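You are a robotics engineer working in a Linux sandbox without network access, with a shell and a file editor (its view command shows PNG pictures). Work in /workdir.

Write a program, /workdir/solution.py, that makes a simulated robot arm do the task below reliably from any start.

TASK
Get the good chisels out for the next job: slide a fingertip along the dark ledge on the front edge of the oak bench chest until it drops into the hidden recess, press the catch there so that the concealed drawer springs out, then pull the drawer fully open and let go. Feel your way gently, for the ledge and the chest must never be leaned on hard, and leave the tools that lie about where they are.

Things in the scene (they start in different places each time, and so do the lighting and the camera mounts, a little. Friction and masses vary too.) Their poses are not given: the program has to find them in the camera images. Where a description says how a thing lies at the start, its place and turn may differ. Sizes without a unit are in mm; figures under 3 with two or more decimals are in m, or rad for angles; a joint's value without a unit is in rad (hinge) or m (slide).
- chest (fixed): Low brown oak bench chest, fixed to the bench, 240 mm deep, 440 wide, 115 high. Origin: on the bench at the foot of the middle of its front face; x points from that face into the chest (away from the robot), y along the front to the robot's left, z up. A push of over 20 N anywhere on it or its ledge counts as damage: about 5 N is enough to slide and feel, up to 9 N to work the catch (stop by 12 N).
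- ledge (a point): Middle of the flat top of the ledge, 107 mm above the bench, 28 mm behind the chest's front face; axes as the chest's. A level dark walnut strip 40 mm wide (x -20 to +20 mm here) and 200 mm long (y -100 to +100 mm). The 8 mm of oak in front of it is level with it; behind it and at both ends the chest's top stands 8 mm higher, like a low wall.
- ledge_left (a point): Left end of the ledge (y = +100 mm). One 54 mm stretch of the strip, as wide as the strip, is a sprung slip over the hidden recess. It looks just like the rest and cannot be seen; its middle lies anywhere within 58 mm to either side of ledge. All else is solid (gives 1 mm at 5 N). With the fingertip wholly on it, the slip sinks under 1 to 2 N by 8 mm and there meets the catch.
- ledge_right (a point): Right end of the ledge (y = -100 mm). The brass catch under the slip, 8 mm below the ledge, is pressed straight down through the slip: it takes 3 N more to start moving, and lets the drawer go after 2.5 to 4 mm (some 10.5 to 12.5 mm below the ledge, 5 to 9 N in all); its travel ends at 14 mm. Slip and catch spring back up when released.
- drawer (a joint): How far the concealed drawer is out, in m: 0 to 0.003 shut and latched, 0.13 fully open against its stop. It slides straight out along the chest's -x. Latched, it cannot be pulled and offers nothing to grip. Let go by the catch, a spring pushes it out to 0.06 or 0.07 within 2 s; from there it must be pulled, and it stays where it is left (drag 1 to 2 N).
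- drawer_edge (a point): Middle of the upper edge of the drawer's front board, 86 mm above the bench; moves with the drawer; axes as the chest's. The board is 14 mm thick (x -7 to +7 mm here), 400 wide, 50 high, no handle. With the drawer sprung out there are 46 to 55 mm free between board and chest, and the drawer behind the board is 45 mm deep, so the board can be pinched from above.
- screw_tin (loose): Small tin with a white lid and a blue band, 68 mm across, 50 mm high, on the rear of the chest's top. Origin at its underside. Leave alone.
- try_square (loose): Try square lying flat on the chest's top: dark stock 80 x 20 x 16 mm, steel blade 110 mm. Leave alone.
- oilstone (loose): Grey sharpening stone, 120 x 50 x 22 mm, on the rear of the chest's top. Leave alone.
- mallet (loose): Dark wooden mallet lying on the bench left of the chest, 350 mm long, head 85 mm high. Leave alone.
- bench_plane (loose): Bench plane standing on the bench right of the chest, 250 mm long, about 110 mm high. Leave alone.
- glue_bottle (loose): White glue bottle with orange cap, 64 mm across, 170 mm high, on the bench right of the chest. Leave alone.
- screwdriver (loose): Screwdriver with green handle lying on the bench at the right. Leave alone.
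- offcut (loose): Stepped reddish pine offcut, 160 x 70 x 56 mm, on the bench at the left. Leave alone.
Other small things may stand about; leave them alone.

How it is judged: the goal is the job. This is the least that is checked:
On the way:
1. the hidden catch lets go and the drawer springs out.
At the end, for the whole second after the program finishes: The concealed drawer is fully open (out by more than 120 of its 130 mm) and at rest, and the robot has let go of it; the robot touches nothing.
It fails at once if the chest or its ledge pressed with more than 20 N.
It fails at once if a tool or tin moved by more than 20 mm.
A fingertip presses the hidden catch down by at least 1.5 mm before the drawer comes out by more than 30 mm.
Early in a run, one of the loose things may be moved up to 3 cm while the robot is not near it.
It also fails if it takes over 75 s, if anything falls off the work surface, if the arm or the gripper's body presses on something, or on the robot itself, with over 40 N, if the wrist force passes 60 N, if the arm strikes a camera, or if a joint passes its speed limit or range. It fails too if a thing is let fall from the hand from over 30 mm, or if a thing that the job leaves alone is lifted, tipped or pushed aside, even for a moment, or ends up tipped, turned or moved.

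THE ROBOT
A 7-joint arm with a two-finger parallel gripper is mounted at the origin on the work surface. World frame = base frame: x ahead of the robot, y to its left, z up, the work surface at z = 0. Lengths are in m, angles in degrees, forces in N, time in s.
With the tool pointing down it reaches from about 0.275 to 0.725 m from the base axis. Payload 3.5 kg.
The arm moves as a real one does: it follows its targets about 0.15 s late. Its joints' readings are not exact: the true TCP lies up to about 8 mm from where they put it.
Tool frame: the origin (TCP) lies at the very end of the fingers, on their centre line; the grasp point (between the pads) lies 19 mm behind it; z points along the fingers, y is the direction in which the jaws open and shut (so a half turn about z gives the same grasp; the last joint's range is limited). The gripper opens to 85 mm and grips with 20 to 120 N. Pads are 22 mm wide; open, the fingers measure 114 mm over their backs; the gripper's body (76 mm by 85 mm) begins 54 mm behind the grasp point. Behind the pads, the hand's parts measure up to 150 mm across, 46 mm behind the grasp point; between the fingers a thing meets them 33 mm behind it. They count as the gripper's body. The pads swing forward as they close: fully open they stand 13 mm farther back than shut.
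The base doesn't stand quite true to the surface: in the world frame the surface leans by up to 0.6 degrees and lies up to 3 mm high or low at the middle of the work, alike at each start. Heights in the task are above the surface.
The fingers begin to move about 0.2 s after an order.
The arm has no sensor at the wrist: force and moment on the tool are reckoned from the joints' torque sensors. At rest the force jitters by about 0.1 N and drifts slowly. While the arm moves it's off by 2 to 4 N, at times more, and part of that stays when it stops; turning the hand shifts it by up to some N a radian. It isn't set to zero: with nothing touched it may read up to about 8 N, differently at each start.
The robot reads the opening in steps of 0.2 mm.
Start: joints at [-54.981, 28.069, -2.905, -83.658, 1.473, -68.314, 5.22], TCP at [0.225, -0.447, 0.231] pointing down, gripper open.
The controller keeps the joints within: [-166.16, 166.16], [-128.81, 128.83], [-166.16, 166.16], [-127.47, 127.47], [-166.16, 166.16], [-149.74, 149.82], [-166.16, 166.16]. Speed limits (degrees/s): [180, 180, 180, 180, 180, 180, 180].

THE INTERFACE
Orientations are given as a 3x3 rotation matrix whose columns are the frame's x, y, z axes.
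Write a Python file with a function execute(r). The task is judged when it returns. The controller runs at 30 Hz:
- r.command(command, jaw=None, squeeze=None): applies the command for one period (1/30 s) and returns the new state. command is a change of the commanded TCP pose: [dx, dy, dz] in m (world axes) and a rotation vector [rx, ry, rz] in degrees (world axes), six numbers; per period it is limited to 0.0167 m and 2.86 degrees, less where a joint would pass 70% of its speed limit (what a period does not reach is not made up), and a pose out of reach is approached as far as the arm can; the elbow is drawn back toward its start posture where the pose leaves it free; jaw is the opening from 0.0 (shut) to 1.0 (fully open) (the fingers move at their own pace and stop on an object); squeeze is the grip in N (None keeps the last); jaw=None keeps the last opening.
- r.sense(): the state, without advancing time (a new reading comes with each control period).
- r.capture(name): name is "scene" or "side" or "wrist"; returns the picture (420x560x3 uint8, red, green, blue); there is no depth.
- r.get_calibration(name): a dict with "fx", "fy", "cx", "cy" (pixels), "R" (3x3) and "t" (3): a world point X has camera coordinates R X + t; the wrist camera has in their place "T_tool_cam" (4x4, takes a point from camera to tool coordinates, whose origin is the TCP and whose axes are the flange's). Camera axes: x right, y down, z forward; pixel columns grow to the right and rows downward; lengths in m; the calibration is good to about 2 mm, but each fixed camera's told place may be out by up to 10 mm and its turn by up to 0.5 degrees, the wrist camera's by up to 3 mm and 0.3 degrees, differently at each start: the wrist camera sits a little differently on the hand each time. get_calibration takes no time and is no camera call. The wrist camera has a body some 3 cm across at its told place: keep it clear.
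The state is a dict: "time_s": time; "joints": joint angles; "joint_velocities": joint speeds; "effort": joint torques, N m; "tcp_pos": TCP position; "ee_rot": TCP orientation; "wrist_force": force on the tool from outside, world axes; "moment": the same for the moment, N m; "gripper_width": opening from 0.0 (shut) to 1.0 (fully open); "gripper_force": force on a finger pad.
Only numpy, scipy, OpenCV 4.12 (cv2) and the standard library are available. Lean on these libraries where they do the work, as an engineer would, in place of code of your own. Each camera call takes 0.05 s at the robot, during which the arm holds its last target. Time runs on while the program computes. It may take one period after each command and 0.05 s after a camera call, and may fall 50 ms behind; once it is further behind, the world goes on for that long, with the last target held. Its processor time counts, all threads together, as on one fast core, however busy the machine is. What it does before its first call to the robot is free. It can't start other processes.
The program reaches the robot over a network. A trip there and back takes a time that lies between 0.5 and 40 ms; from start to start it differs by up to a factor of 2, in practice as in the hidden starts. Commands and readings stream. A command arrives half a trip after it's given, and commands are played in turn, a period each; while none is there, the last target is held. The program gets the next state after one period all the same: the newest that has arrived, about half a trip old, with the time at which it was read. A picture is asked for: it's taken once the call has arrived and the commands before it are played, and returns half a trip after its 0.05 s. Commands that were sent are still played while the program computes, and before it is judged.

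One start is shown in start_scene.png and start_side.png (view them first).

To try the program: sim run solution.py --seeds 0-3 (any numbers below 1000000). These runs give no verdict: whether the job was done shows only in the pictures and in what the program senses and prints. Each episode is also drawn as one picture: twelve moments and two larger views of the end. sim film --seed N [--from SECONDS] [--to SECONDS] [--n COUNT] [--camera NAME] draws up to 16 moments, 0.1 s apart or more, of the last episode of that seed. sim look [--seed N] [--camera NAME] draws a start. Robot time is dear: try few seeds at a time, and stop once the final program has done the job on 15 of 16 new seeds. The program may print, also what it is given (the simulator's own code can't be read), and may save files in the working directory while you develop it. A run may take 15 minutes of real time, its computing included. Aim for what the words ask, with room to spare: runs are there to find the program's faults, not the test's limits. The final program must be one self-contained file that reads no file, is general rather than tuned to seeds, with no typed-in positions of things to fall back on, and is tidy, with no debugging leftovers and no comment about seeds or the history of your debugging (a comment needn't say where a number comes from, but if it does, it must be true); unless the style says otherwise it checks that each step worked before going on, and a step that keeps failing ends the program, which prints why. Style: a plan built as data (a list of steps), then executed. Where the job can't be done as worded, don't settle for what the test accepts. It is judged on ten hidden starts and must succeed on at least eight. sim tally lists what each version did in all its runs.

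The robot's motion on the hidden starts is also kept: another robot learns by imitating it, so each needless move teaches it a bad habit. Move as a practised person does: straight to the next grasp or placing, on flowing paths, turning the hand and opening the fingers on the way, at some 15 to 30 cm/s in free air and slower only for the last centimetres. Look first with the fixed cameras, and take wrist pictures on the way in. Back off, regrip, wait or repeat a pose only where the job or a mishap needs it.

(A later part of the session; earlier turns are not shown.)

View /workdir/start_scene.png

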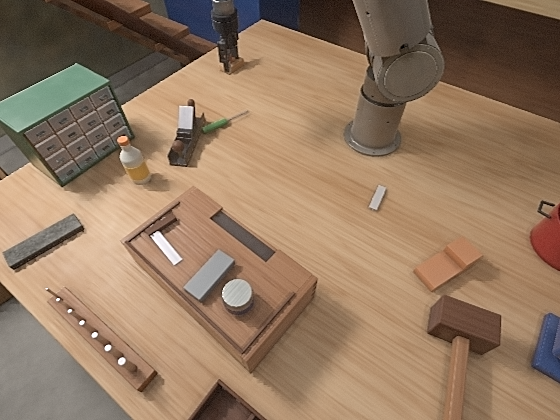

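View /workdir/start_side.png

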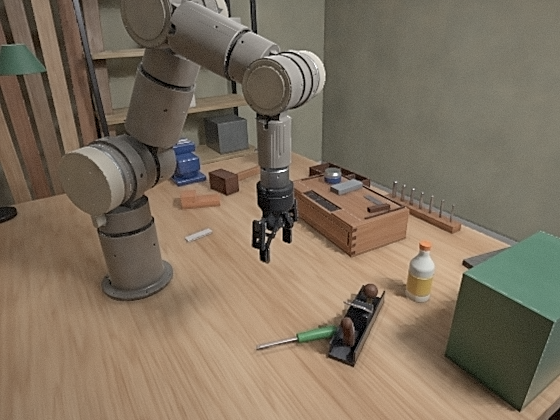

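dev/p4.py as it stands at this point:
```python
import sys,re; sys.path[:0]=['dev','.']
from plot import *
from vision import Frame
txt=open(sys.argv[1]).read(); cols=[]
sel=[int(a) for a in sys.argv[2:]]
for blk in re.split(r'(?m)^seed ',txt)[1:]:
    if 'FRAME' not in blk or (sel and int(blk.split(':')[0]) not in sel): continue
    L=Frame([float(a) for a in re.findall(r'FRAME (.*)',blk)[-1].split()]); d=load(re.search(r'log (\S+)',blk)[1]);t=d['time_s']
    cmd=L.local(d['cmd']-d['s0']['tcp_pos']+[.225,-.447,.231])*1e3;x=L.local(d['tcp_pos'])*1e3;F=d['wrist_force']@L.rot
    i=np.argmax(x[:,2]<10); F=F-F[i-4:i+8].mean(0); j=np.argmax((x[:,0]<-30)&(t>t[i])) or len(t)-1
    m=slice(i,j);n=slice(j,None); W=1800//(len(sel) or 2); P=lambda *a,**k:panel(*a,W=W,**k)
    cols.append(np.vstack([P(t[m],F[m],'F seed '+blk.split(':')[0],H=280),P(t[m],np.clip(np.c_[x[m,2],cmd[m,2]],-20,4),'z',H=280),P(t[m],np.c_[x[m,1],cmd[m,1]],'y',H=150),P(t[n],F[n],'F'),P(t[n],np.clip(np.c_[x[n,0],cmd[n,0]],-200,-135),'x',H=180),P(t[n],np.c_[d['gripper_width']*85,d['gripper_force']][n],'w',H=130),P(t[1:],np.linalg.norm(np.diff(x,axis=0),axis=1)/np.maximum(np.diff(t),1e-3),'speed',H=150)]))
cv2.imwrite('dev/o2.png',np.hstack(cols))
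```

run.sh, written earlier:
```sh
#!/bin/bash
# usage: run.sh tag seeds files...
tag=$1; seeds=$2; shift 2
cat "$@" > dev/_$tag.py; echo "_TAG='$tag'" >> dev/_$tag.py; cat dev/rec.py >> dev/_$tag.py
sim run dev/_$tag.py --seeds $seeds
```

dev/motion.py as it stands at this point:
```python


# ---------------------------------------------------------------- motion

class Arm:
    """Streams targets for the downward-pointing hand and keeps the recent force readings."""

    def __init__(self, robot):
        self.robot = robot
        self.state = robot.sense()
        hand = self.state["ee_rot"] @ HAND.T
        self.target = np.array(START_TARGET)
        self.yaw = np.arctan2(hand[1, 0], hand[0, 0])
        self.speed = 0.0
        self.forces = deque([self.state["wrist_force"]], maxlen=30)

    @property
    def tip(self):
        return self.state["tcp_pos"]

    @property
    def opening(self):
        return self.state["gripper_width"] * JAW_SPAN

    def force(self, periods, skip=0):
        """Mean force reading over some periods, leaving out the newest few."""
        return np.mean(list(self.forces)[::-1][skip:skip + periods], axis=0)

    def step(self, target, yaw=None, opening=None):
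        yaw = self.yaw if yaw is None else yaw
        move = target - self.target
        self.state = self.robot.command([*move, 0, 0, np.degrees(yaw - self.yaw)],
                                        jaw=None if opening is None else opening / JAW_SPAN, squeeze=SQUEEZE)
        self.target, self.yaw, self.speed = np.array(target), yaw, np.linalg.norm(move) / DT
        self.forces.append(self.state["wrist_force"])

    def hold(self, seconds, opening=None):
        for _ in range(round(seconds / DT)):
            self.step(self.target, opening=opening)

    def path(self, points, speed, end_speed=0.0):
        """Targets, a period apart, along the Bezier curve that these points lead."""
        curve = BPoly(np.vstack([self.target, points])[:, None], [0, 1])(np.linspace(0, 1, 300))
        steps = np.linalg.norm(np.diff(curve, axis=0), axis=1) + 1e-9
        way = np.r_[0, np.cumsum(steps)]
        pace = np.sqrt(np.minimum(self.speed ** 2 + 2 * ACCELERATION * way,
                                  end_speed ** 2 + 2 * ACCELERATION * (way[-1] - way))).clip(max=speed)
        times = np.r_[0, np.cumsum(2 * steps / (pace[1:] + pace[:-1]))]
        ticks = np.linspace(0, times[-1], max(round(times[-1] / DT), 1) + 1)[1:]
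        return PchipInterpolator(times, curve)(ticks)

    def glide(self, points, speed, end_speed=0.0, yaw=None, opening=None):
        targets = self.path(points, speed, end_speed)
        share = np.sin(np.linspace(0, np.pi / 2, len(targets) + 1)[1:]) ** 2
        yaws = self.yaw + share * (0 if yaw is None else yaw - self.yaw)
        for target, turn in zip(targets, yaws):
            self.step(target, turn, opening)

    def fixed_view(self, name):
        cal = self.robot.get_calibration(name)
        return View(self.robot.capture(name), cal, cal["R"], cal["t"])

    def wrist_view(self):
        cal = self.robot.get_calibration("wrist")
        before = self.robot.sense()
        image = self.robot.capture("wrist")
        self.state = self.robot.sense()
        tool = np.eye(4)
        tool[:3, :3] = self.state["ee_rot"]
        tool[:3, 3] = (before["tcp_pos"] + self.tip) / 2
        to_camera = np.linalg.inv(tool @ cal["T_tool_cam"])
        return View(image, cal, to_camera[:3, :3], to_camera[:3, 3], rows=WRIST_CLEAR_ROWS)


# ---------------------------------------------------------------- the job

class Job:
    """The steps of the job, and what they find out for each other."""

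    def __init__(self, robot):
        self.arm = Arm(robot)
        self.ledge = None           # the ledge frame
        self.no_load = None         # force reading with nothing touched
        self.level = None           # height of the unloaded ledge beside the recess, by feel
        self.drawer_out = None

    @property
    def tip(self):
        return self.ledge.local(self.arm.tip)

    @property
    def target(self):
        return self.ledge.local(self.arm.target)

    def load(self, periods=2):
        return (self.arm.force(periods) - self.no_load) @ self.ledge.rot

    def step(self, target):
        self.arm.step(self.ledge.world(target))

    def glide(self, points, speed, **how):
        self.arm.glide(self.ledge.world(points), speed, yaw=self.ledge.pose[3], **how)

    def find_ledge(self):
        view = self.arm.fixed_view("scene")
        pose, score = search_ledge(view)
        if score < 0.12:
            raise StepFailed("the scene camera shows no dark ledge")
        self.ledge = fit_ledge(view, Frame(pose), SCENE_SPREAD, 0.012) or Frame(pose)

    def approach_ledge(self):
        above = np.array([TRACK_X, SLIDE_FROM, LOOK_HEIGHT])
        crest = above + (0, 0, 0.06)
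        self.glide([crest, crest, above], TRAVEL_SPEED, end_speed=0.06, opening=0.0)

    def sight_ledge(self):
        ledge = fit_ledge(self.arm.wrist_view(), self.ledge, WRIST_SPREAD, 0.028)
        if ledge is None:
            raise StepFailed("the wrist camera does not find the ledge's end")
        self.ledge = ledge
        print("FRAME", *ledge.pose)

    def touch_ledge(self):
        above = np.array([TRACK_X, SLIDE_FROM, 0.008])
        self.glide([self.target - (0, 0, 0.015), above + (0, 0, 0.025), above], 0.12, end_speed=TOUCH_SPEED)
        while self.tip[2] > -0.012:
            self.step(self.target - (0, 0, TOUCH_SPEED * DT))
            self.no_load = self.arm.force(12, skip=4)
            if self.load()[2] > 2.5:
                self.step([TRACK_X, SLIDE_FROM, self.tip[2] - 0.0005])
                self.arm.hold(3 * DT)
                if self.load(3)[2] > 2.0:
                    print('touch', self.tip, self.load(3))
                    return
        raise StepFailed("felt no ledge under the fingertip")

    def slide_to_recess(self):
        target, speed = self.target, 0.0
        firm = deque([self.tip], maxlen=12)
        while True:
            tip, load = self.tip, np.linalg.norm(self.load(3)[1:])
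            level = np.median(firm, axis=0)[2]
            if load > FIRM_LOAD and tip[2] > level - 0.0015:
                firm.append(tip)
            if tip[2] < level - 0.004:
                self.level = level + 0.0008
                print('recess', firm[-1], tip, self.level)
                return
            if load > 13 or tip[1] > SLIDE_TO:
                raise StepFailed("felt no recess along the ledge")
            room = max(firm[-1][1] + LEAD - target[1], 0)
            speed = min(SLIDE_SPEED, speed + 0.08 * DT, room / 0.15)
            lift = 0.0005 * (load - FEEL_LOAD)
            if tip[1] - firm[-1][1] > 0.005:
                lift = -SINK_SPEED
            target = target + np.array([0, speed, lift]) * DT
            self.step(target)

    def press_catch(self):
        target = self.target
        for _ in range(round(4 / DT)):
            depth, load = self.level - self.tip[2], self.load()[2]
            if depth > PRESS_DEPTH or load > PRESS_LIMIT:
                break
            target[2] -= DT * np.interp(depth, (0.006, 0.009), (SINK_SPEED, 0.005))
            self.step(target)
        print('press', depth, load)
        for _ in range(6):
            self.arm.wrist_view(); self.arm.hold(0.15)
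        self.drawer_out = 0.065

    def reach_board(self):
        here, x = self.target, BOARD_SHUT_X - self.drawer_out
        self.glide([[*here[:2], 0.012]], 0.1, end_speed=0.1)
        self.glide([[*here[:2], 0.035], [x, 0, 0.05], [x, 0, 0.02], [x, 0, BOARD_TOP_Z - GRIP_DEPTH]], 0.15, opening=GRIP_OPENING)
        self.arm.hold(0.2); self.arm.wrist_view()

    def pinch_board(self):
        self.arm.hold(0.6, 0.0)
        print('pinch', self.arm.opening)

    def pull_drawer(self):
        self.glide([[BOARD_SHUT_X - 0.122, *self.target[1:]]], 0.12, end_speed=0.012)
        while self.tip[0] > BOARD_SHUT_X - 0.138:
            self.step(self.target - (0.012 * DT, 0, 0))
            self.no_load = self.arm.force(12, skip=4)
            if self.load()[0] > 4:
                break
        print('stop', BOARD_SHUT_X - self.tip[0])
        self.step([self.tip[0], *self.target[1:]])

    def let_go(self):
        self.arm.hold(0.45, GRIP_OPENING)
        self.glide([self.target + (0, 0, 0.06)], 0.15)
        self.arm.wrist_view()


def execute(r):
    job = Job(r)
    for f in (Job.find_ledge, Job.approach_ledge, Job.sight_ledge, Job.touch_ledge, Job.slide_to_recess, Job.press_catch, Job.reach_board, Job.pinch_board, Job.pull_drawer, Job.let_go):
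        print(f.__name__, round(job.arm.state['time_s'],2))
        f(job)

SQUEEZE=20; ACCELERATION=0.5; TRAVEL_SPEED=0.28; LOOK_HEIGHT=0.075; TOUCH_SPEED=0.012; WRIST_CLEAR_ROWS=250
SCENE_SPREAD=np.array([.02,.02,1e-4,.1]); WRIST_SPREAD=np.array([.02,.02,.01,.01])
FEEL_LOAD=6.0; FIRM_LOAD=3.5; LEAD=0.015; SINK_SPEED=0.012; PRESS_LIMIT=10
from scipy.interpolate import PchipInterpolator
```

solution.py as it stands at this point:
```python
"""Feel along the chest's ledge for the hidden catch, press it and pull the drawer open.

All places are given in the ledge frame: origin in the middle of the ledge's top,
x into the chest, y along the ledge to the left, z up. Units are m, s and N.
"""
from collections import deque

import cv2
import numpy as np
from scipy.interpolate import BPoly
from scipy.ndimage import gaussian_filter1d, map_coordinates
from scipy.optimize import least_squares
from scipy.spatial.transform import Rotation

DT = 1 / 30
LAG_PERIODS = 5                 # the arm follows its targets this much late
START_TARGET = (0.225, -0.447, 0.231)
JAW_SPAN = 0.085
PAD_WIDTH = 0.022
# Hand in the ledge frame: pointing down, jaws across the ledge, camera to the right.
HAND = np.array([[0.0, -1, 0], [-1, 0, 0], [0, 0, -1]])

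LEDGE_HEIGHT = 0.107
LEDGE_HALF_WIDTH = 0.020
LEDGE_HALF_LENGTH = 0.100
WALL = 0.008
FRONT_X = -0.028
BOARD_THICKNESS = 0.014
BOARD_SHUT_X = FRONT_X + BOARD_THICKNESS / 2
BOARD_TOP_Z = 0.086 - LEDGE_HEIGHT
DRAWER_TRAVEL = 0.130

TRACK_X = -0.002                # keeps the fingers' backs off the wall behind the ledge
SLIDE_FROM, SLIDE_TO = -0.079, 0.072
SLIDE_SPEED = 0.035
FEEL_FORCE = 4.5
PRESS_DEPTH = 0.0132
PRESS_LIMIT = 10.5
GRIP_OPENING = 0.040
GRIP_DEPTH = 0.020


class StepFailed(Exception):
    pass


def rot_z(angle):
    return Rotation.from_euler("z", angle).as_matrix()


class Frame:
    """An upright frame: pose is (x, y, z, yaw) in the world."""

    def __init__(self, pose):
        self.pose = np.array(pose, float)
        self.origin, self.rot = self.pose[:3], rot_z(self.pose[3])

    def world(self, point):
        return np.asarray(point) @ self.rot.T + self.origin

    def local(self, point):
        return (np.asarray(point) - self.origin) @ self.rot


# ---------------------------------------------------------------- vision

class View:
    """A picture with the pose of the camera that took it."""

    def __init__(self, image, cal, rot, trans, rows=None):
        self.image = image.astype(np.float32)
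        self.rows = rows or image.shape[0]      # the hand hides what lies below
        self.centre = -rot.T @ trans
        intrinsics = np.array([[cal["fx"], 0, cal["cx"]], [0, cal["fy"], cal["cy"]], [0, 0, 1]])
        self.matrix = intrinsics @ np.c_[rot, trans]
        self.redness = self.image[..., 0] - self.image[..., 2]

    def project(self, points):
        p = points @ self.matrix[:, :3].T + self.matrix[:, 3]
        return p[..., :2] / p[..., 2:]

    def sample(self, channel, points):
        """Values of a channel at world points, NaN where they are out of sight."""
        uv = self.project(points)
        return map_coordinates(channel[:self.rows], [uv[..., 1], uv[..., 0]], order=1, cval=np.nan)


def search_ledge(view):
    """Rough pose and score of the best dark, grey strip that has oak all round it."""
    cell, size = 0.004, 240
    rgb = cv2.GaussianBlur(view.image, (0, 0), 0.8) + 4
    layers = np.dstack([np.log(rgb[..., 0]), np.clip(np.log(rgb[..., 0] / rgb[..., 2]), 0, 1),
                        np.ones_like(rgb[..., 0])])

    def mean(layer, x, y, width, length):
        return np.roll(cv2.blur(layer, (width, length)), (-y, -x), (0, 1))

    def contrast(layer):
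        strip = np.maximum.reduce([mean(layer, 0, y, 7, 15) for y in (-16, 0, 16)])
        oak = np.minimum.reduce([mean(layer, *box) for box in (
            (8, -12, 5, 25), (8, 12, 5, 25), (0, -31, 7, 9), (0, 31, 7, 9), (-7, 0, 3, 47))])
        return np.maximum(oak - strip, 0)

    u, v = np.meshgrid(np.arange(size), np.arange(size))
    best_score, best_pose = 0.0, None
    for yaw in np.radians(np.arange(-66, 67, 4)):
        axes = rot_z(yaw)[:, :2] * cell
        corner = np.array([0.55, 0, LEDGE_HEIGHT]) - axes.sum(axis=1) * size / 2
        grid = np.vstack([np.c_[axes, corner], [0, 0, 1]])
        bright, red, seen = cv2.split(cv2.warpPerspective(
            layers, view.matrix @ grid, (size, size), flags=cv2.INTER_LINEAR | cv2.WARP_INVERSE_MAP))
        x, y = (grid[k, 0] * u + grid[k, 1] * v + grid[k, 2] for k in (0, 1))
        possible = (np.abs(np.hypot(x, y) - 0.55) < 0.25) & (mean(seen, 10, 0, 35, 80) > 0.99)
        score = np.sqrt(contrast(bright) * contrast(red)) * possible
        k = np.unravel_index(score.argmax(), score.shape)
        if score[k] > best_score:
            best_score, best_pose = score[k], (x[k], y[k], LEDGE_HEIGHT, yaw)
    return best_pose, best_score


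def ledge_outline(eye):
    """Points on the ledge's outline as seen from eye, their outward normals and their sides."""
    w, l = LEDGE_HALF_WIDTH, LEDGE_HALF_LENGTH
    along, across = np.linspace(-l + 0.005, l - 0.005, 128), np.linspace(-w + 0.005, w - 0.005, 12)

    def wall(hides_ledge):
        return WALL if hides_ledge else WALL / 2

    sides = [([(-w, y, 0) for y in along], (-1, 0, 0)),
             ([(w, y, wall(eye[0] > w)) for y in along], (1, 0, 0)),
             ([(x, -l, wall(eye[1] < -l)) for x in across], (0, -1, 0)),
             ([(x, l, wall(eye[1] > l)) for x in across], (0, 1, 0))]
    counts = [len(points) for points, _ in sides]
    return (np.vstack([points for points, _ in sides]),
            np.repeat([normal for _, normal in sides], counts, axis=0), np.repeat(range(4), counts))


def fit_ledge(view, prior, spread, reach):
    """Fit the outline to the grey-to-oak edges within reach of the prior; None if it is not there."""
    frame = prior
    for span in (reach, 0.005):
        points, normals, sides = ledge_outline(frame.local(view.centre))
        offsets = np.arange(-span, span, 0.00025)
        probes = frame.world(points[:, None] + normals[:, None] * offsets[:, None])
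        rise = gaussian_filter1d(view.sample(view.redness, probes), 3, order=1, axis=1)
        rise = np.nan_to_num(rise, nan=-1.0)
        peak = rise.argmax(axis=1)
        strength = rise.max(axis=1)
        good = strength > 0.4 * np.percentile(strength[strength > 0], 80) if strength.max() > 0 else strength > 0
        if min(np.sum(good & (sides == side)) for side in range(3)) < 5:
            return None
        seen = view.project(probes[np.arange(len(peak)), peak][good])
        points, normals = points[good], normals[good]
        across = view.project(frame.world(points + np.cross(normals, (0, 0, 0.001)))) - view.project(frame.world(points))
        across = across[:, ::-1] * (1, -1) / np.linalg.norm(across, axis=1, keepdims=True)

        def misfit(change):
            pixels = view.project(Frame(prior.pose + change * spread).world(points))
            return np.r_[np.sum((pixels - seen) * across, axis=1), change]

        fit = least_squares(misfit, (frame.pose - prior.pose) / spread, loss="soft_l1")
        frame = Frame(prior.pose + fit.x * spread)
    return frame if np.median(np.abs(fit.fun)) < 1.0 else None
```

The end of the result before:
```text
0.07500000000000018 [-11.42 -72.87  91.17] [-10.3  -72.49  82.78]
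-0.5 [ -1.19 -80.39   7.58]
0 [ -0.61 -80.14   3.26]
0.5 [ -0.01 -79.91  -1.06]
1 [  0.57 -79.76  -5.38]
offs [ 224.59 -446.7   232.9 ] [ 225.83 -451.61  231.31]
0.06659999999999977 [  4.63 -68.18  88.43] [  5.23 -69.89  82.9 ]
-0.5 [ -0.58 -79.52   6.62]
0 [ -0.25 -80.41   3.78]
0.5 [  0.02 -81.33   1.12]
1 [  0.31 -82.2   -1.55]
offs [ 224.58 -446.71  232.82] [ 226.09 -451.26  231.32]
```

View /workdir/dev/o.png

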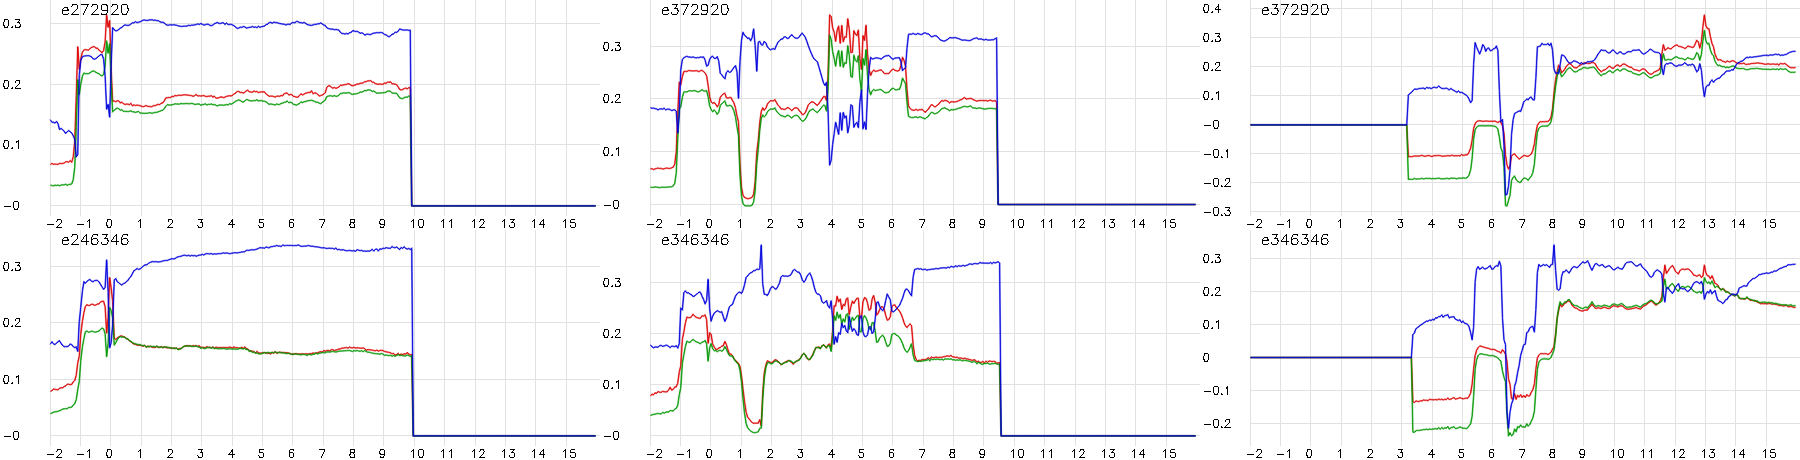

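```bash
cd /workdir; cat > solution.py <<'E'
"""Feel along the chest's ledge for the hidden catch, press it and pull the drawer open.

Places are given in the ledge frame: origin in the middle of the ledge's top, x into
the chest, y along the ledge to the left, z up. Units are m, s, N and rad.
"""
from collections import deque, namedtuple

import cv2
import numpy as np
from scipy.interpolate import BPoly, PchipInterpolator
from scipy.ndimage import gaussian_filter1d, map_coordinates
from scipy.optimize import least_squares
from scipy.spatial.transform import Rotation

# The robot
DT = 1 / 30
START_TARGET = (0.2246, -0.4467, 0.2313)    # the controller's target in the start posture
JAW_SPAN = 0.085
SQUEEZE = 20
WRIST_CLEAR_ROWS = 250                      # the fingers hide the wrist picture's lower rows
# The hand in the ledge frame: pointing down, jaws across the ledge, camera to the right.
HAND = np.array([[0.0, -1, 0], [-1, 0, 0], [0, 0, -1]])

# The chest
LEDGE_HEIGHT = 0.107
LEDGE_HALF_WIDTH = 0.020
LEDGE_HALF_LENGTH = 0.100
LEDGE_STIFFNESS = 5000
WALL_HEIGHT = 0.008
FRONT_X = -0.028
BOARD_THICKNESS = 0.014
BOARD_DEPTH = 0.045
BOARD_SHUT_X = FRONT_X + BOARD_THICKNESS / 2
BOARD_TOP_Z = 0.086 - LEDGE_HEIGHT
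DRAWER_SPRUNG = 0.056                       # out at least this far, it has room for a finger
DRAWER_OPEN = 0.124
DRAWER_TRAVEL = 0.130

# How far a fit may move the ledge's x, y, z and yaw from what was known before
SCENE_SPREAD = np.array([0.02, 0.02, 0.0001, 0.1])
WRIST_SPREAD = np.array([0.02, 0.02, 0.01, 0.01])

# The motion
ACCELERATION = 0.5
TRAVEL_SPEED = 0.28
NEAR_SPEED = 0.16
TOUCH_SPEED = 0.008
SLIDE_SPEED = 0.035
SINK_SPEED = 0.012
PRESS_SPEED = 0.005
LOOK_HEIGHT = 0.075
CLEAR_HEIGHT = 0.012
TRACK_X = -0.002                            # keeps the fingers' backs off the wall behind the ledge
SLIDE_FROM, SLIDE_TO = -0.079, 0.070
SLIDE_LEAD = 0.015                          # from the last firm wood to the middle of the slip
FEEL_FORCE = 4.0
PRESS_DEPTHS = (0.0127, 0.0137)
PRESS_LIMIT = 10.5
JAM_FORCE = 13.0
REACH_OPENING = 0.040
HOLD_OPENING = BOARD_THICKNESS + 0.002      # loose, so that the arm cannot bear on the drawer
HOLD_Z = BOARD_TOP_Z - 0.018


class StepFailed(Exception):
    """A step's check showed that it did not work."""


class Frame:
    """An upright frame whose pose is (x, y, z, yaw) in the world."""

    def __init__(self, pose):
        self.pose = np.array(pose, float)
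        self.origin, self.yaw = self.pose[:3], self.pose[3]
        self.rot = Rotation.from_euler("z", self.yaw).as_matrix()

    def world(self, points):
        return np.asarray(points) @ self.rot.T + self.origin

    def local(self, points):
        return (np.asarray(points) - self.origin) @ self.rot


# ---------------------------------------------------------------- vision

class View:
    """A picture and the camera that took it."""

    def __init__(self, image, cal, rot, trans):
        self.image = image.astype(np.float32) + 4       # keeps colour ratios finite
        self.eye = -rot.T @ trans
        intrinsics = np.array([[cal["fx"], 0, cal["cx"]], [0, cal["fy"], cal["cy"]], [0, 0, 1]])
        self.matrix = intrinsics @ np.c_[rot, trans]

    def project(self, points):
        pixels = points @ self.matrix[:, :3].T + self.matrix[:, 3]
        return pixels[..., :2] / pixels[..., 2:]

    def colours(self, points):
        """Red, green and blue at world points; NaN where they are out of sight."""
        where = np.moveaxis(self.project(points)[..., ::-1], -1, 0)
        return [map_coordinates(layer, where, order=1, cval=np.nan) for layer in cv2.split(self.image)]


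def search_ledge(view):
    """Rough frame of the dark, grey strip with oak all round it, or None."""
    cell, size, middle_reach = 0.004, 240, 0.55
    red, _, blue = cv2.split(cv2.GaussianBlur(view.image, (0, 0), 0.8))
    layers = np.dstack([np.log(red), np.log(red / blue).clip(0, 1), np.ones_like(red)])

    def mean(layer, x, y, width, length):
        return np.roll(cv2.blur(layer, (width, length)), (-y, -x), (0, 1))

    def contrast(layer):
        strip = np.maximum.reduce([mean(layer, 0, y, 7, 15) for y in (-16, 0, 16)])
        oak = np.minimum.reduce([mean(layer, *box) for box in (
            (8, -12, 5, 25), (8, 12, 5, 25), (0, -31, 7, 9), (0, 31, 7, 9), (-7, 0, 3, 47))])
        return np.maximum(oak - strip, 0)

    u, v = np.meshgrid(np.arange(size), np.arange(size))
    best_score, best = 0.1, None
    for yaw in np.radians(np.arange(-66, 67, 4)):
        axes = Rotation.from_euler("z", yaw).as_matrix()[:, :2] * cell
        corner = (middle_reach, 0, LEDGE_HEIGHT) - axes.sum(axis=1) * size / 2
        grid = np.vstack([np.c_[axes, corner], (0, 0, 1)])
        brightness, warmth, seen = cv2.split(cv2.warpPerspective(
            layers, view.matrix @ grid, (size, size), flags=cv2.INTER_LINEAR | cv2.WARP_INVERSE_MAP))
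        x, y = (grid[k, 0] * u + grid[k, 1] * v + grid[k, 2] for k in (0, 1))
        in_reach = np.abs(np.hypot(x, y) - middle_reach) < 0.25
        in_sight = mean(seen, 10, 0, 35, 80) > 0.99
        score = np.sqrt(contrast(brightness) * contrast(warmth)) * in_reach * in_sight
        k = np.unravel_index(score.argmax(), score.shape)
        if score[k] > best_score:
            best_score, best = score[k], Frame((x[k], y[k], LEDGE_HEIGHT, yaw))
    return best


def ledge_outline(eye):
    """Points and outward normals of the front, back, right and left side, as seen from eye."""
    w, l = LEDGE_HALF_WIDTH, LEDGE_HALF_LENGTH
    along, across = np.linspace(0.005 - l, l - 0.005, 128), np.linspace(0.005 - w, w - 0.005, 16)

    def rim(wall_hides_ledge):
        return WALL_HEIGHT if wall_hides_ledge else WALL_HEIGHT / 2

    sides = [[(-w, y, 0) for y in along], [(w, y, rim(eye[0] > w)) for y in along],
             [(x, -l, rim(eye[1] < -l)) for x in across], [(x, l, rim(eye[1] > l)) for x in across]]
    side = np.repeat(range(4), [len(points) for points in sides])
    return np.vstack(sides), np.array([(-1, 0, 0), (1, 0, 0), (0, -1, 0), (0, 1, 0)])[side], side


def fit_ledge(view, prior, spread, reach):
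    """Fit the ledge's outline to the grey-to-oak edges within reach of the prior, or None."""
    frame = prior
    for span in (reach, 0.005):
        points, normals, side = ledge_outline(frame.local(view.eye))
        offsets = np.arange(-span, span, 0.00025)
        probes = frame.world(points[:, None] + normals[:, None] * offsets[:, None])
        red, _, blue = view.colours(probes)
        rise = np.nan_to_num(gaussian_filter1d(red - blue, 3, order=1, axis=1))
        strength = rise.max(axis=1)
        sharp = strength > 0.3 * np.sort(strength)[-10]
        if np.bincount(side[sharp], minlength=4)[:3].min() < 5:
            return None
        edges = view.project(probes[np.arange(len(probes)), rise.argmax(axis=1)][sharp])
        points, normals = points[sharp], normals[sharp]
        tangents = (view.project(frame.world(points + np.cross(normals, (0, 0, 0.001))))
                    - view.project(frame.world(points)))
        across = tangents[:, ::-1] * (1, -1) / np.linalg.norm(tangents, axis=1, keepdims=True)

        def misfit(change):
            pixels = view.project(Frame(prior.pose + change * spread).world(points))
            return np.r_[np.sum((pixels - edges) * across, axis=1), change]

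        fit = least_squares(misfit, (frame.pose - prior.pose) / spread, loss="soft_l1")
        frame = Frame(prior.pose + fit.x * spread)
    return frame if np.median(np.abs(fit.fun)) < 1.0 else None


def measure_drawer(view, ledge):
    """How far the drawer is out, or 0 if its board does not show in front of the chest.

    The oak board is a band redder than the drawer's floor behind it and the bench before it.
    """
    eye = ledge.local(view.eye)
    xs = np.arange(FRONT_X - DRAWER_TRAVEL - 0.03, FRONT_X, 0.0005)
    ys = eye[1] + np.linspace(-0.02, 0.04, 30)
    red, green, _ = view.colours(ledge.world(np.stack(np.broadcast_arrays(xs[:, None], ys, BOARD_TOP_Z), -1)))
    redness = np.median(np.log(red / green), axis=1)
    shrink = (eye[2] - BOARD_TOP_Z) / (eye[2] - BOARD_TOP_Z + BOARD_DEPTH)

    def mean(start, end):
        return redness[(xs >= start) & (xs < end)].mean()

    best_contrast, best = 0.035, 0.0
    for out in np.arange(0.04, DRAWER_TRAVEL + 0.008, 0.0005):
        faces = FRONT_X - out + np.array([0, BOARD_THICKNESS])
        corners = np.r_[faces, eye[0] + (faces - eye[0]) * shrink]
        near, far = corners.min(), corners.max()
        contrast = mean(near, far) - np.maximum(mean(near - 0.008, near), mean(far, far + 0.008))
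        if contrast > best_contrast:
            best_contrast, best = contrast, out
    return best


# ---------------------------------------------------------------- motion

class Arm:
    """Streams targets for the downward-pointing hand and keeps the recent readings."""

    def __init__(self, robot):
        self.robot = robot
        self.states = deque([robot.sense()], maxlen=20)     # newest first
        hand = self.states[0]["ee_rot"] @ HAND.T
        self.target = np.array(START_TARGET)
        self.yaw = np.arctan2(hand[1, 0], hand[0, 0])
        self.speed = 0.0

    @property
    def tip(self):
        return self.states[0]["tcp_pos"]

    @property
    def opening(self):
        return self.states[0]["gripper_width"] * JAW_SPAN

    @property
    def velocity(self):
        new, old = self.states[0], self.states[2]
        return (new["tcp_pos"] - old["tcp_pos"]) / max(new["time_s"] - old["time_s"], DT)

    def force(self, periods, skip=0):
        """Mean force reading over some periods, leaving out the newest few."""
        return np.mean([state["wrist_force"] for state in list(self.states)[skip:skip + periods]], axis=0)

    def step(self, target, turn=0.0, opening=None):
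        move = target - self.target
        jaw = None if opening is None else opening / JAW_SPAN
        self.states.appendleft(self.robot.command([*move, 0, 0, np.degrees(turn)], jaw=jaw, squeeze=SQUEEZE))
        self.target, self.yaw, self.speed = target, self.yaw + turn, np.linalg.norm(move) / DT

    def hold(self, seconds, opening=None):
        for _ in range(round(seconds / DT)):
            self.step(self.target, opening=opening)

    def glide(self, points, yaw, speed, end_speed=0.0, opening=None):
        """Follow the Bezier curve from the present target through these control points."""
        curve = BPoly(np.vstack([self.target, points])[:, None], [0, 1])(np.linspace(0, 1, 300))
        lengths = np.linalg.norm(np.diff(curve, axis=0), axis=1) + 1e-9
        way = np.r_[0, np.cumsum(lengths)]
        pace = np.sqrt(np.minimum(self.speed ** 2 + 2 * ACCELERATION * way,
                                  end_speed ** 2 + 2 * ACCELERATION * (way[-1] - way))).clip(max=speed)
        times = np.r_[0, np.cumsum(2 * lengths / (pace[1:] + pace[:-1]))]
        shares = np.linspace(0, 1, max(round(times[-1] / DT), 1) + 1)
        targets = PchipInterpolator(times, curve)(shares[1:] * times[-1])
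        turns = (yaw - self.yaw) * np.diff(np.sin(shares * np.pi / 2) ** 2)
        for target, turn in zip(targets, turns):
            self.step(target, turn, opening)

    def scene_view(self):
        cal = self.robot.get_calibration("scene")
        return View(self.robot.capture("scene"), cal, cal["R"], cal["t"])

    def wrist_view(self):
        """A wrist picture, placed midway between the readings before and after it."""
        cal = self.robot.get_calibration("wrist")
        before = self.robot.sense()
        image = self.robot.capture("wrist")
        after = self.robot.sense()
        tool = np.eye(4)
        tool[:3, :3], tool[:3, 3] = after["ee_rot"], (before["tcp_pos"] + after["tcp_pos"]) / 2
        to_camera = np.linalg.inv(tool @ cal["T_tool_cam"])
        return View(image[:WRIST_CLEAR_ROWS], cal, to_camera[:3, :3], to_camera[:3, 3])


# ---------------------------------------------------------------- the job

class Job:
    """The steps of the job and what they find out for each other, in the ledge frame."""

    def __init__(self, robot):
        self.arm = Arm(robot)
        self.ledge = None
        self.no_load = None     # the force reading with nothing touched
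        self.surface = None     # the felt height of the unloaded ledge at the fingertip
        self.drawer = 0.0       # how far the drawer was last seen to be out

    @property
    def tip(self):
        return self.ledge.local(self.arm.tip)

    @property
    def target(self):
        return self.ledge.local(self.arm.target)

    def load(self, periods=2):
        return (self.arm.force(periods) - self.no_load) @ self.ledge.rot

    def step(self, target):
        self.arm.step(self.ledge.world(target))

    def creep(self, velocity):
        """Move on by one period, zeroing the force on the readings of a moment ago."""
        self.step(self.target + np.array(velocity) * DT)
        self.no_load = self.arm.force(12, skip=5)

    def glide(self, points, speed, end_speed=0.0, opening=None):
        self.arm.glide(self.ledge.world(points), self.ledge.yaw, speed, end_speed, opening)

    def rise(self, height, end_speed=0.0):
        if self.target[2] < height:
            self.glide([(*self.target[:2], height)], NEAR_SPEED, end_speed)

    def look_at_drawer(self):
        self.drawer = measure_drawer(self.arm.wrist_view(), self.ledge)
        return self.drawer

    def find_ledge(self):
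        view = self.arm.scene_view()
        rough = search_ledge(view)
        if rough is None:
            raise StepFailed("the scene camera shows no dark ledge")
        self.ledge = fit_ledge(view, rough, SCENE_SPREAD, 0.012) or rough

    def approach_ledge(self):
        above = np.array([TRACK_X, SLIDE_FROM, LOOK_HEIGHT])
        crest = above + (0, 0, 0.06)
        self.glide([crest, crest, above], TRAVEL_SPEED, end_speed=0.07, opening=0.0)
        ledge = fit_ledge(self.arm.wrist_view(), self.ledge, WRIST_SPREAD, 0.028)
        if ledge is None:
            raise StepFailed("the wrist camera does not find the ledge's end")
        self.ledge = ledge

    def touch_ledge(self):
        above = np.array([TRACK_X, SLIDE_FROM, 0.006])
        self.glide([self.target - (0, 0, 0.015), above + (0, 0, 0.03), above], 0.11, end_speed=TOUCH_SPEED)
        if self.arm.opening > 0.003:
            raise StepFailed("the fingers did not shut")
        while self.tip[2] > -0.010:
            self.creep((0, 0, -TOUCH_SPEED))
            if self.load()[2] > 2.2:
                self.surface = self.tip[2] + self.load()[2] / LEDGE_STIFFNESS
                self.step((TRACK_X, SLIDE_FROM, self.surface - FEEL_FORCE / LEDGE_STIFFNESS))
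                self.arm.hold(3 * DT)
                if self.load(3)[2] > 2.2:
                    return
        raise StepFailed("felt no ledge under the fingertip")

    def slide_to_recess(self):
        """Slide just below the felt surface; where it gives way, ease to a stop and sink."""
        _, y, z = self.target
        speed, firm_y, firm_load = 0.0, self.tip[1], 1.5 * FEEL_FORCE
        while self.tip[2] > self.surface - 0.005:
            tip, load = self.tip, self.load(3)
            total = np.linalg.norm(load[1:])        # pressure and friction vanish together
            if total > JAM_FORCE:
                raise StepFailed("the fingertip jammed on the ledge")
            if firm_y > SLIDE_TO:
                raise StepFailed("felt no recess along the ledge")
            if total > 0.6 * firm_load and tip[2] > self.surface - 0.0025:
                firm_y = tip[1]
                firm_load += 0.06 * (min(total, 7.0) - firm_load)
                self.surface += 0.08 * (tip[2] + load[2] / LEDGE_STIFFNESS - self.surface)
                z = self.surface - FEEL_FORCE / LEDGE_STIFFNESS
            elif tip[1] > firm_y + 0.004 or speed < 0.001:
                z -= SINK_SPEED * DT
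            speed = np.clip((firm_y + SLIDE_LEAD - y) / 0.15, 0, min(SLIDE_SPEED, speed + 0.08 * DT))
            y += speed * DT
            self.step((TRACK_X, y, z))

    def press_to(self, depth):
        while self.surface - self.tip[2] < depth and self.load()[2] < PRESS_LIMIT:
            speed = np.interp(self.surface - self.tip[2], (0.005, 0.008), (SINK_SPEED, PRESS_SPEED))
            self.step(self.target - (0, 0, speed * DT))
        self.step((*self.target[:2], self.tip[2] - 0.0003))

    def press_catch(self):
        for depth in PRESS_DEPTHS:
            self.press_to(depth)
            for _ in range(10):
                self.arm.hold(0.13)
                if self.look_at_drawer() >= DRAWER_SPRUNG:
                    return
        raise StepFailed("the drawer did not spring out")

    def take_board(self):
        if self.drawer < DRAWER_SPRUNG and self.look_at_drawer() < DRAWER_SPRUNG:
            raise StepFailed("the drawer's board is not in sight")
        x = BOARD_SHUT_X - self.drawer
        self.rise(CLEAR_HEIGHT, end_speed=0.12)
        self.no_load = self.arm.force(3)
        self.glide([(*self.target[:2], 0.035), (x, 0, 0.045), (x, 0, 0.02), (x, 0, BOARD_TOP_Z + 0.008)],
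                   NEAR_SPEED, end_speed=0.07, opening=REACH_OPENING)
        self.no_load = self.arm.force(10)
        self.glide([(x, 0, HOLD_Z)], 0.07)
        if self.load()[2] > 6:
            raise StepFailed("a finger came down on the drawer")
        self.arm.hold(0.3, HOLD_OPENING)

    def pull_drawer(self):
        self.glide([(BOARD_SHUT_X - DRAWER_OPEN, 0, HOLD_Z)], 0.12, end_speed=SINK_SPEED)
        while BOARD_SHUT_X - self.tip[0] < DRAWER_TRAVEL + 0.010:
            self.creep((-SINK_SPEED, 0, 0))
            stalled = np.linalg.norm(self.arm.velocity) < 0.3 * SINK_SPEED
            if self.load()[0] > (1.5 if stalled else 6.0):
                self.step((self.tip[0], 0, HOLD_Z))
                if BOARD_SHUT_X - self.tip[0] < DRAWER_OPEN:
                    raise StepFailed("the drawer stuck short of its stop")
                return
        raise StepFailed("felt no stop: the fingers missed the board")

    def let_go(self):
        self.arm.hold(0.27, REACH_OPENING)
        self.rise(0.03)
        self.arm.hold(0.1)
        if self.look_at_drawer() < 0.120:
            raise StepFailed("the drawer is not seen fully open")

    def lift_off_ledge(self):
        self.rise(0.04)

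    def lift_off_drawer(self):
        self.arm.hold(0.4, REACH_OPENING)
        self.rise(0.03)
        self.arm.hold(0.2)
        self.look_at_drawer()


# When a step fails, its escape frees the hand and the plan goes on from the step named in resume.
Step = namedtuple("Step", "name action escape resume")
PLAN = [
    Step("find the ledge", Job.find_ledge, None, "find the ledge"),
    Step("approach the ledge", Job.approach_ledge, None, "approach the ledge"),
    Step("touch the ledge", Job.touch_ledge, Job.lift_off_ledge, "approach the ledge"),
    Step("slide to the recess", Job.slide_to_recess, Job.lift_off_ledge, "approach the ledge"),
    Step("press the catch", Job.press_catch, Job.lift_off_ledge, "approach the ledge"),
    Step("take the board", Job.take_board, Job.lift_off_drawer, "take the board"),
    Step("pull the drawer", Job.pull_drawer, Job.lift_off_drawer, "take the board"),
    Step("let go", Job.let_go, Job.lift_off_drawer, "take the board"),
]
MAX_FAILURES = 3


def execute(r):
    job = Job(r)
    names = [step.name for step in PLAN]
    index = failures = 0
    while index < len(PLAN):
        step = PLAN[index]
        try:
            step.action(job)
            index += 1
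        except StepFailed as reason:
            print(f"Could not {step.name}: {reason}.")
            if step.escape:
                step.escape(job)
            failures += 1
            if failures == MAX_FAILURES:
                print(f"Giving up after {failures} failures.")
                return
            index = names.index(step.resume)
    print(f"The drawer is open by {job.drawer * 1000:.0f} mm.")
E
python3 - <<'E'
import re
s=open('/workdir/solution.py').read()
s=s.replace("""        self.rise(CLEAR_HEIGHT, end_speed=0.12)
        self.no_load = self.arm.force(3)
""","""        self.rise(CLEAR_HEIGHT, end_speed=0.12)
""").replace("""        if self.drawer < DRAWER_SPRUNG and self.look_at_drawer() < DRAWER_SPRUNG:""","""        if self.drawer < DRAWER_SPRUNG:""")
open('/workdir/solution.py','w').write(s)
E
cat > dev/trace.py <<'E'

def _wrap(st):
    def f(job):
        t=job.arm.states[0]['time_s']
        try: st.action(job)
        finally:
            if st.name=='approach the ledge': print('FRAME',*job.ledge.pose)
            elif job.surface is not None: print('%-20s %.2f tip'%(st.name,t),np.round(job.tip*1e3,1),'surf %.1f'%(job.surface*1e3),'load',np.round(job.load(),1),'drawer %.1f'%(job.drawer*1e3))
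    return st._replace(action=f)
PLAN=[_wrap(s) for s in PLAN]
E
dev/run.sh v1 0-2 solution.py dev/trace.py | tee dev/out.txt; python3 dev/p4.py dev/out.txt 0 1 2
```

View /workdir/dev/o2.png

```text
seed 0: ran (16.39 s, 0.12 s of it while the program computed)
  peaks (forces smoothed over 0.04 s; joint_speed as a share of its limit): {'wrist_N': 10.43, 'joint_speed': 0.24}
  printed:
    FRAME 0.6038942992361211 -0.013006437273158821 0.10657360467855044 0.2101691967979859
    touch the ledge      2.62 tip [ -2.1 -79.4  -1.4] surf -0.1 load [-1.6  0.8  6.8] drawer 0.0
    slide to the recess  4.62 tip [-1.5 43.1 -5.7] surf -0.5 load [-0.2 -2.4  0.9] drawer 0.0
    press the catch      9.16 tip [ -1.7  43.4 -13.7] surf -0.5 load [ 0.8 -2.8  7. ] drawer 64.0
    take the board       10.39 tip [-84.9  -0.3 -38.5] surf -0.5 load [-1.2  1.4  0.7] drawer 64.0
    pull the drawer      12.40 tip [-150.6   -0.   -39. ] surf -0.5 load [ 5.7 -0.9 -3.6] drawer 64.0
    let go               13.87 tip [-150.1    0.2   28.2] surf -0.5 load [-1.5 -0.1 -1.3] drawer 132.5
    The drawer is open by 133 mm.
    log /workdir/dev/logs/v1_72920.pkl
seed 1: ran (15.17 s, 0.1 s of it while the program computed)
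  peaks (forces smoothed over 0.04 s; joint_speed as a share of its limit): {'wrist_N': 9.87, 'joint_speed': 0.39}
  printed:
    FRAME 0.6790996119303557 -0.016688423346608312 0.10683909413566849 0.3656998175632394
    touch the ledge      2.89 tip [ -2.1 -79.2  -1.1] surf -0.1 load [-0.   1.2  5. ] drawer 0.0
    slide to the recess  4.83 tip [-1.6  4.5 -5.9] surf -0.5 load [ 0.3 -3.1  2.6] drawer 0.0
    press the catch      7.96 tip [ -1.8   4.8 -13.6] surf -0.5 load [ 0.6 -1.2  7.2] drawer 64.5
    take the board       9.06 tip [-85.3  -0.1 -38.5] surf -0.5 load [ 0.7  0.5 -0.6] drawer 64.5
    pull the drawer      11.03 tip [-153.3   -0.5  -39. ] surf -0.5 load [ 4.3  1.1 -2.3] drawer 64.5
    let go               12.67 tip [-153.1   -0.2   28.6] surf -0.5 load [-0.3 -1.5 -3. ] drawer 131.5
    The drawer is open by 132 mm.
    log /workdir/dev/logs/v1_46346.pkl
seed 2: ran (36.13 s, 0.1 s of it while the program computed)
  peaks (forces smoothed over 0.04 s; joint_speed as a share of its limit): {'wrist_N': 23.31, 'joint_speed': 0.47}
  printed:
    FRAME 0.5536104285200677 -0.10117283471735733 0.106392943979815 -0.7445840510749311
    touch the ledge      2.20 tip [ -1.9 -79.   -0.4] surf 0.9 load [-1.2  0.5  5.6] drawer 0.0
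    slide to the recess  4.08 tip [ -1.6 -28.8  -4.9] surf 0.3 load [-0.8 -1.  -0.2] drawer 0.0
    press the catch      6.24 tip [ -1.7 -28.6 -13.6] surf 0.3 load [-3.5  1.2 20.3] drawer 0.0
    Could not press the catch: the drawer did not spring out.
    FRAME 0.5532474685835281 -0.10053203764678122 0.10440535337488463 -0.7365987690195779
    touch the ledge      13.18 tip [ -1.9 -79.    1.6] surf 2.8 load [-1.3  0.3  4.2] drawer 0.0
    slide to the recess  14.79 tip [ -2.3 -30.6  -2.8] surf 2.6 load [ 0.  -3.4  0.1] drawer 0.0
    press the catch      16.76 tip [ -1.3 -29.3 -11.4] surf 2.6 load [ 0.3 -0.9 10.6] drawer 0.0
    Could not press the catch: the drawer did not spring out.
    FRAME 0.5529186468072546 -0.10031245561804197 0.1040805827329747 -0.7334322175717393
    touch the ledge      24.23 tip [ -1.9 -78.9   2.7] surf 4.1 load [ 0.3 -0.6  3. ] drawer 0.0
    slide to the recess  25.68 tip [ -2.4 -21.3  -2.3] surf 3.1 load [-0.2 -2.1  2.5] drawer 0.0
    press the catch      28.25 tip [ -1.3 -19.9 -11.1] surf 3.1 load [ 0.9 -1.2 10.4] drawer 0.0
    Could not press the catch: the drawer did not spring out.
    Giving up after 3 failures.
    log /workdir/dev/logs/v1_61011.pkl
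seed 0 drawn, picture: /workdir/pics/film_17_0.png
seed 1 drawn, picture: /workdir/pics/film_17_1.png
seed 2 drawn, picture: /workdir/pics/film_17_2.png
3 run
/workdir/dev/plot.py:6: RuntimeWarning: invalid value encountered in divide
  X=lambda x:(50+(x-t[0])/(t[-1]-t[0])*(W-55)); V=lambda y:(H-15-(y-lo)/(hi-lo)*(H-20))
/workdir/dev/plot.py:12: RuntimeWarning: invalid value encountered in cast
  for k in range(Y.shape[1]): cv2.polylines(im,[np.c_[X(t)*8,V(Y[:,k])*8].astype(np.int32)],False,COL[k%7],1,cv2.LINE_AA,3)
```

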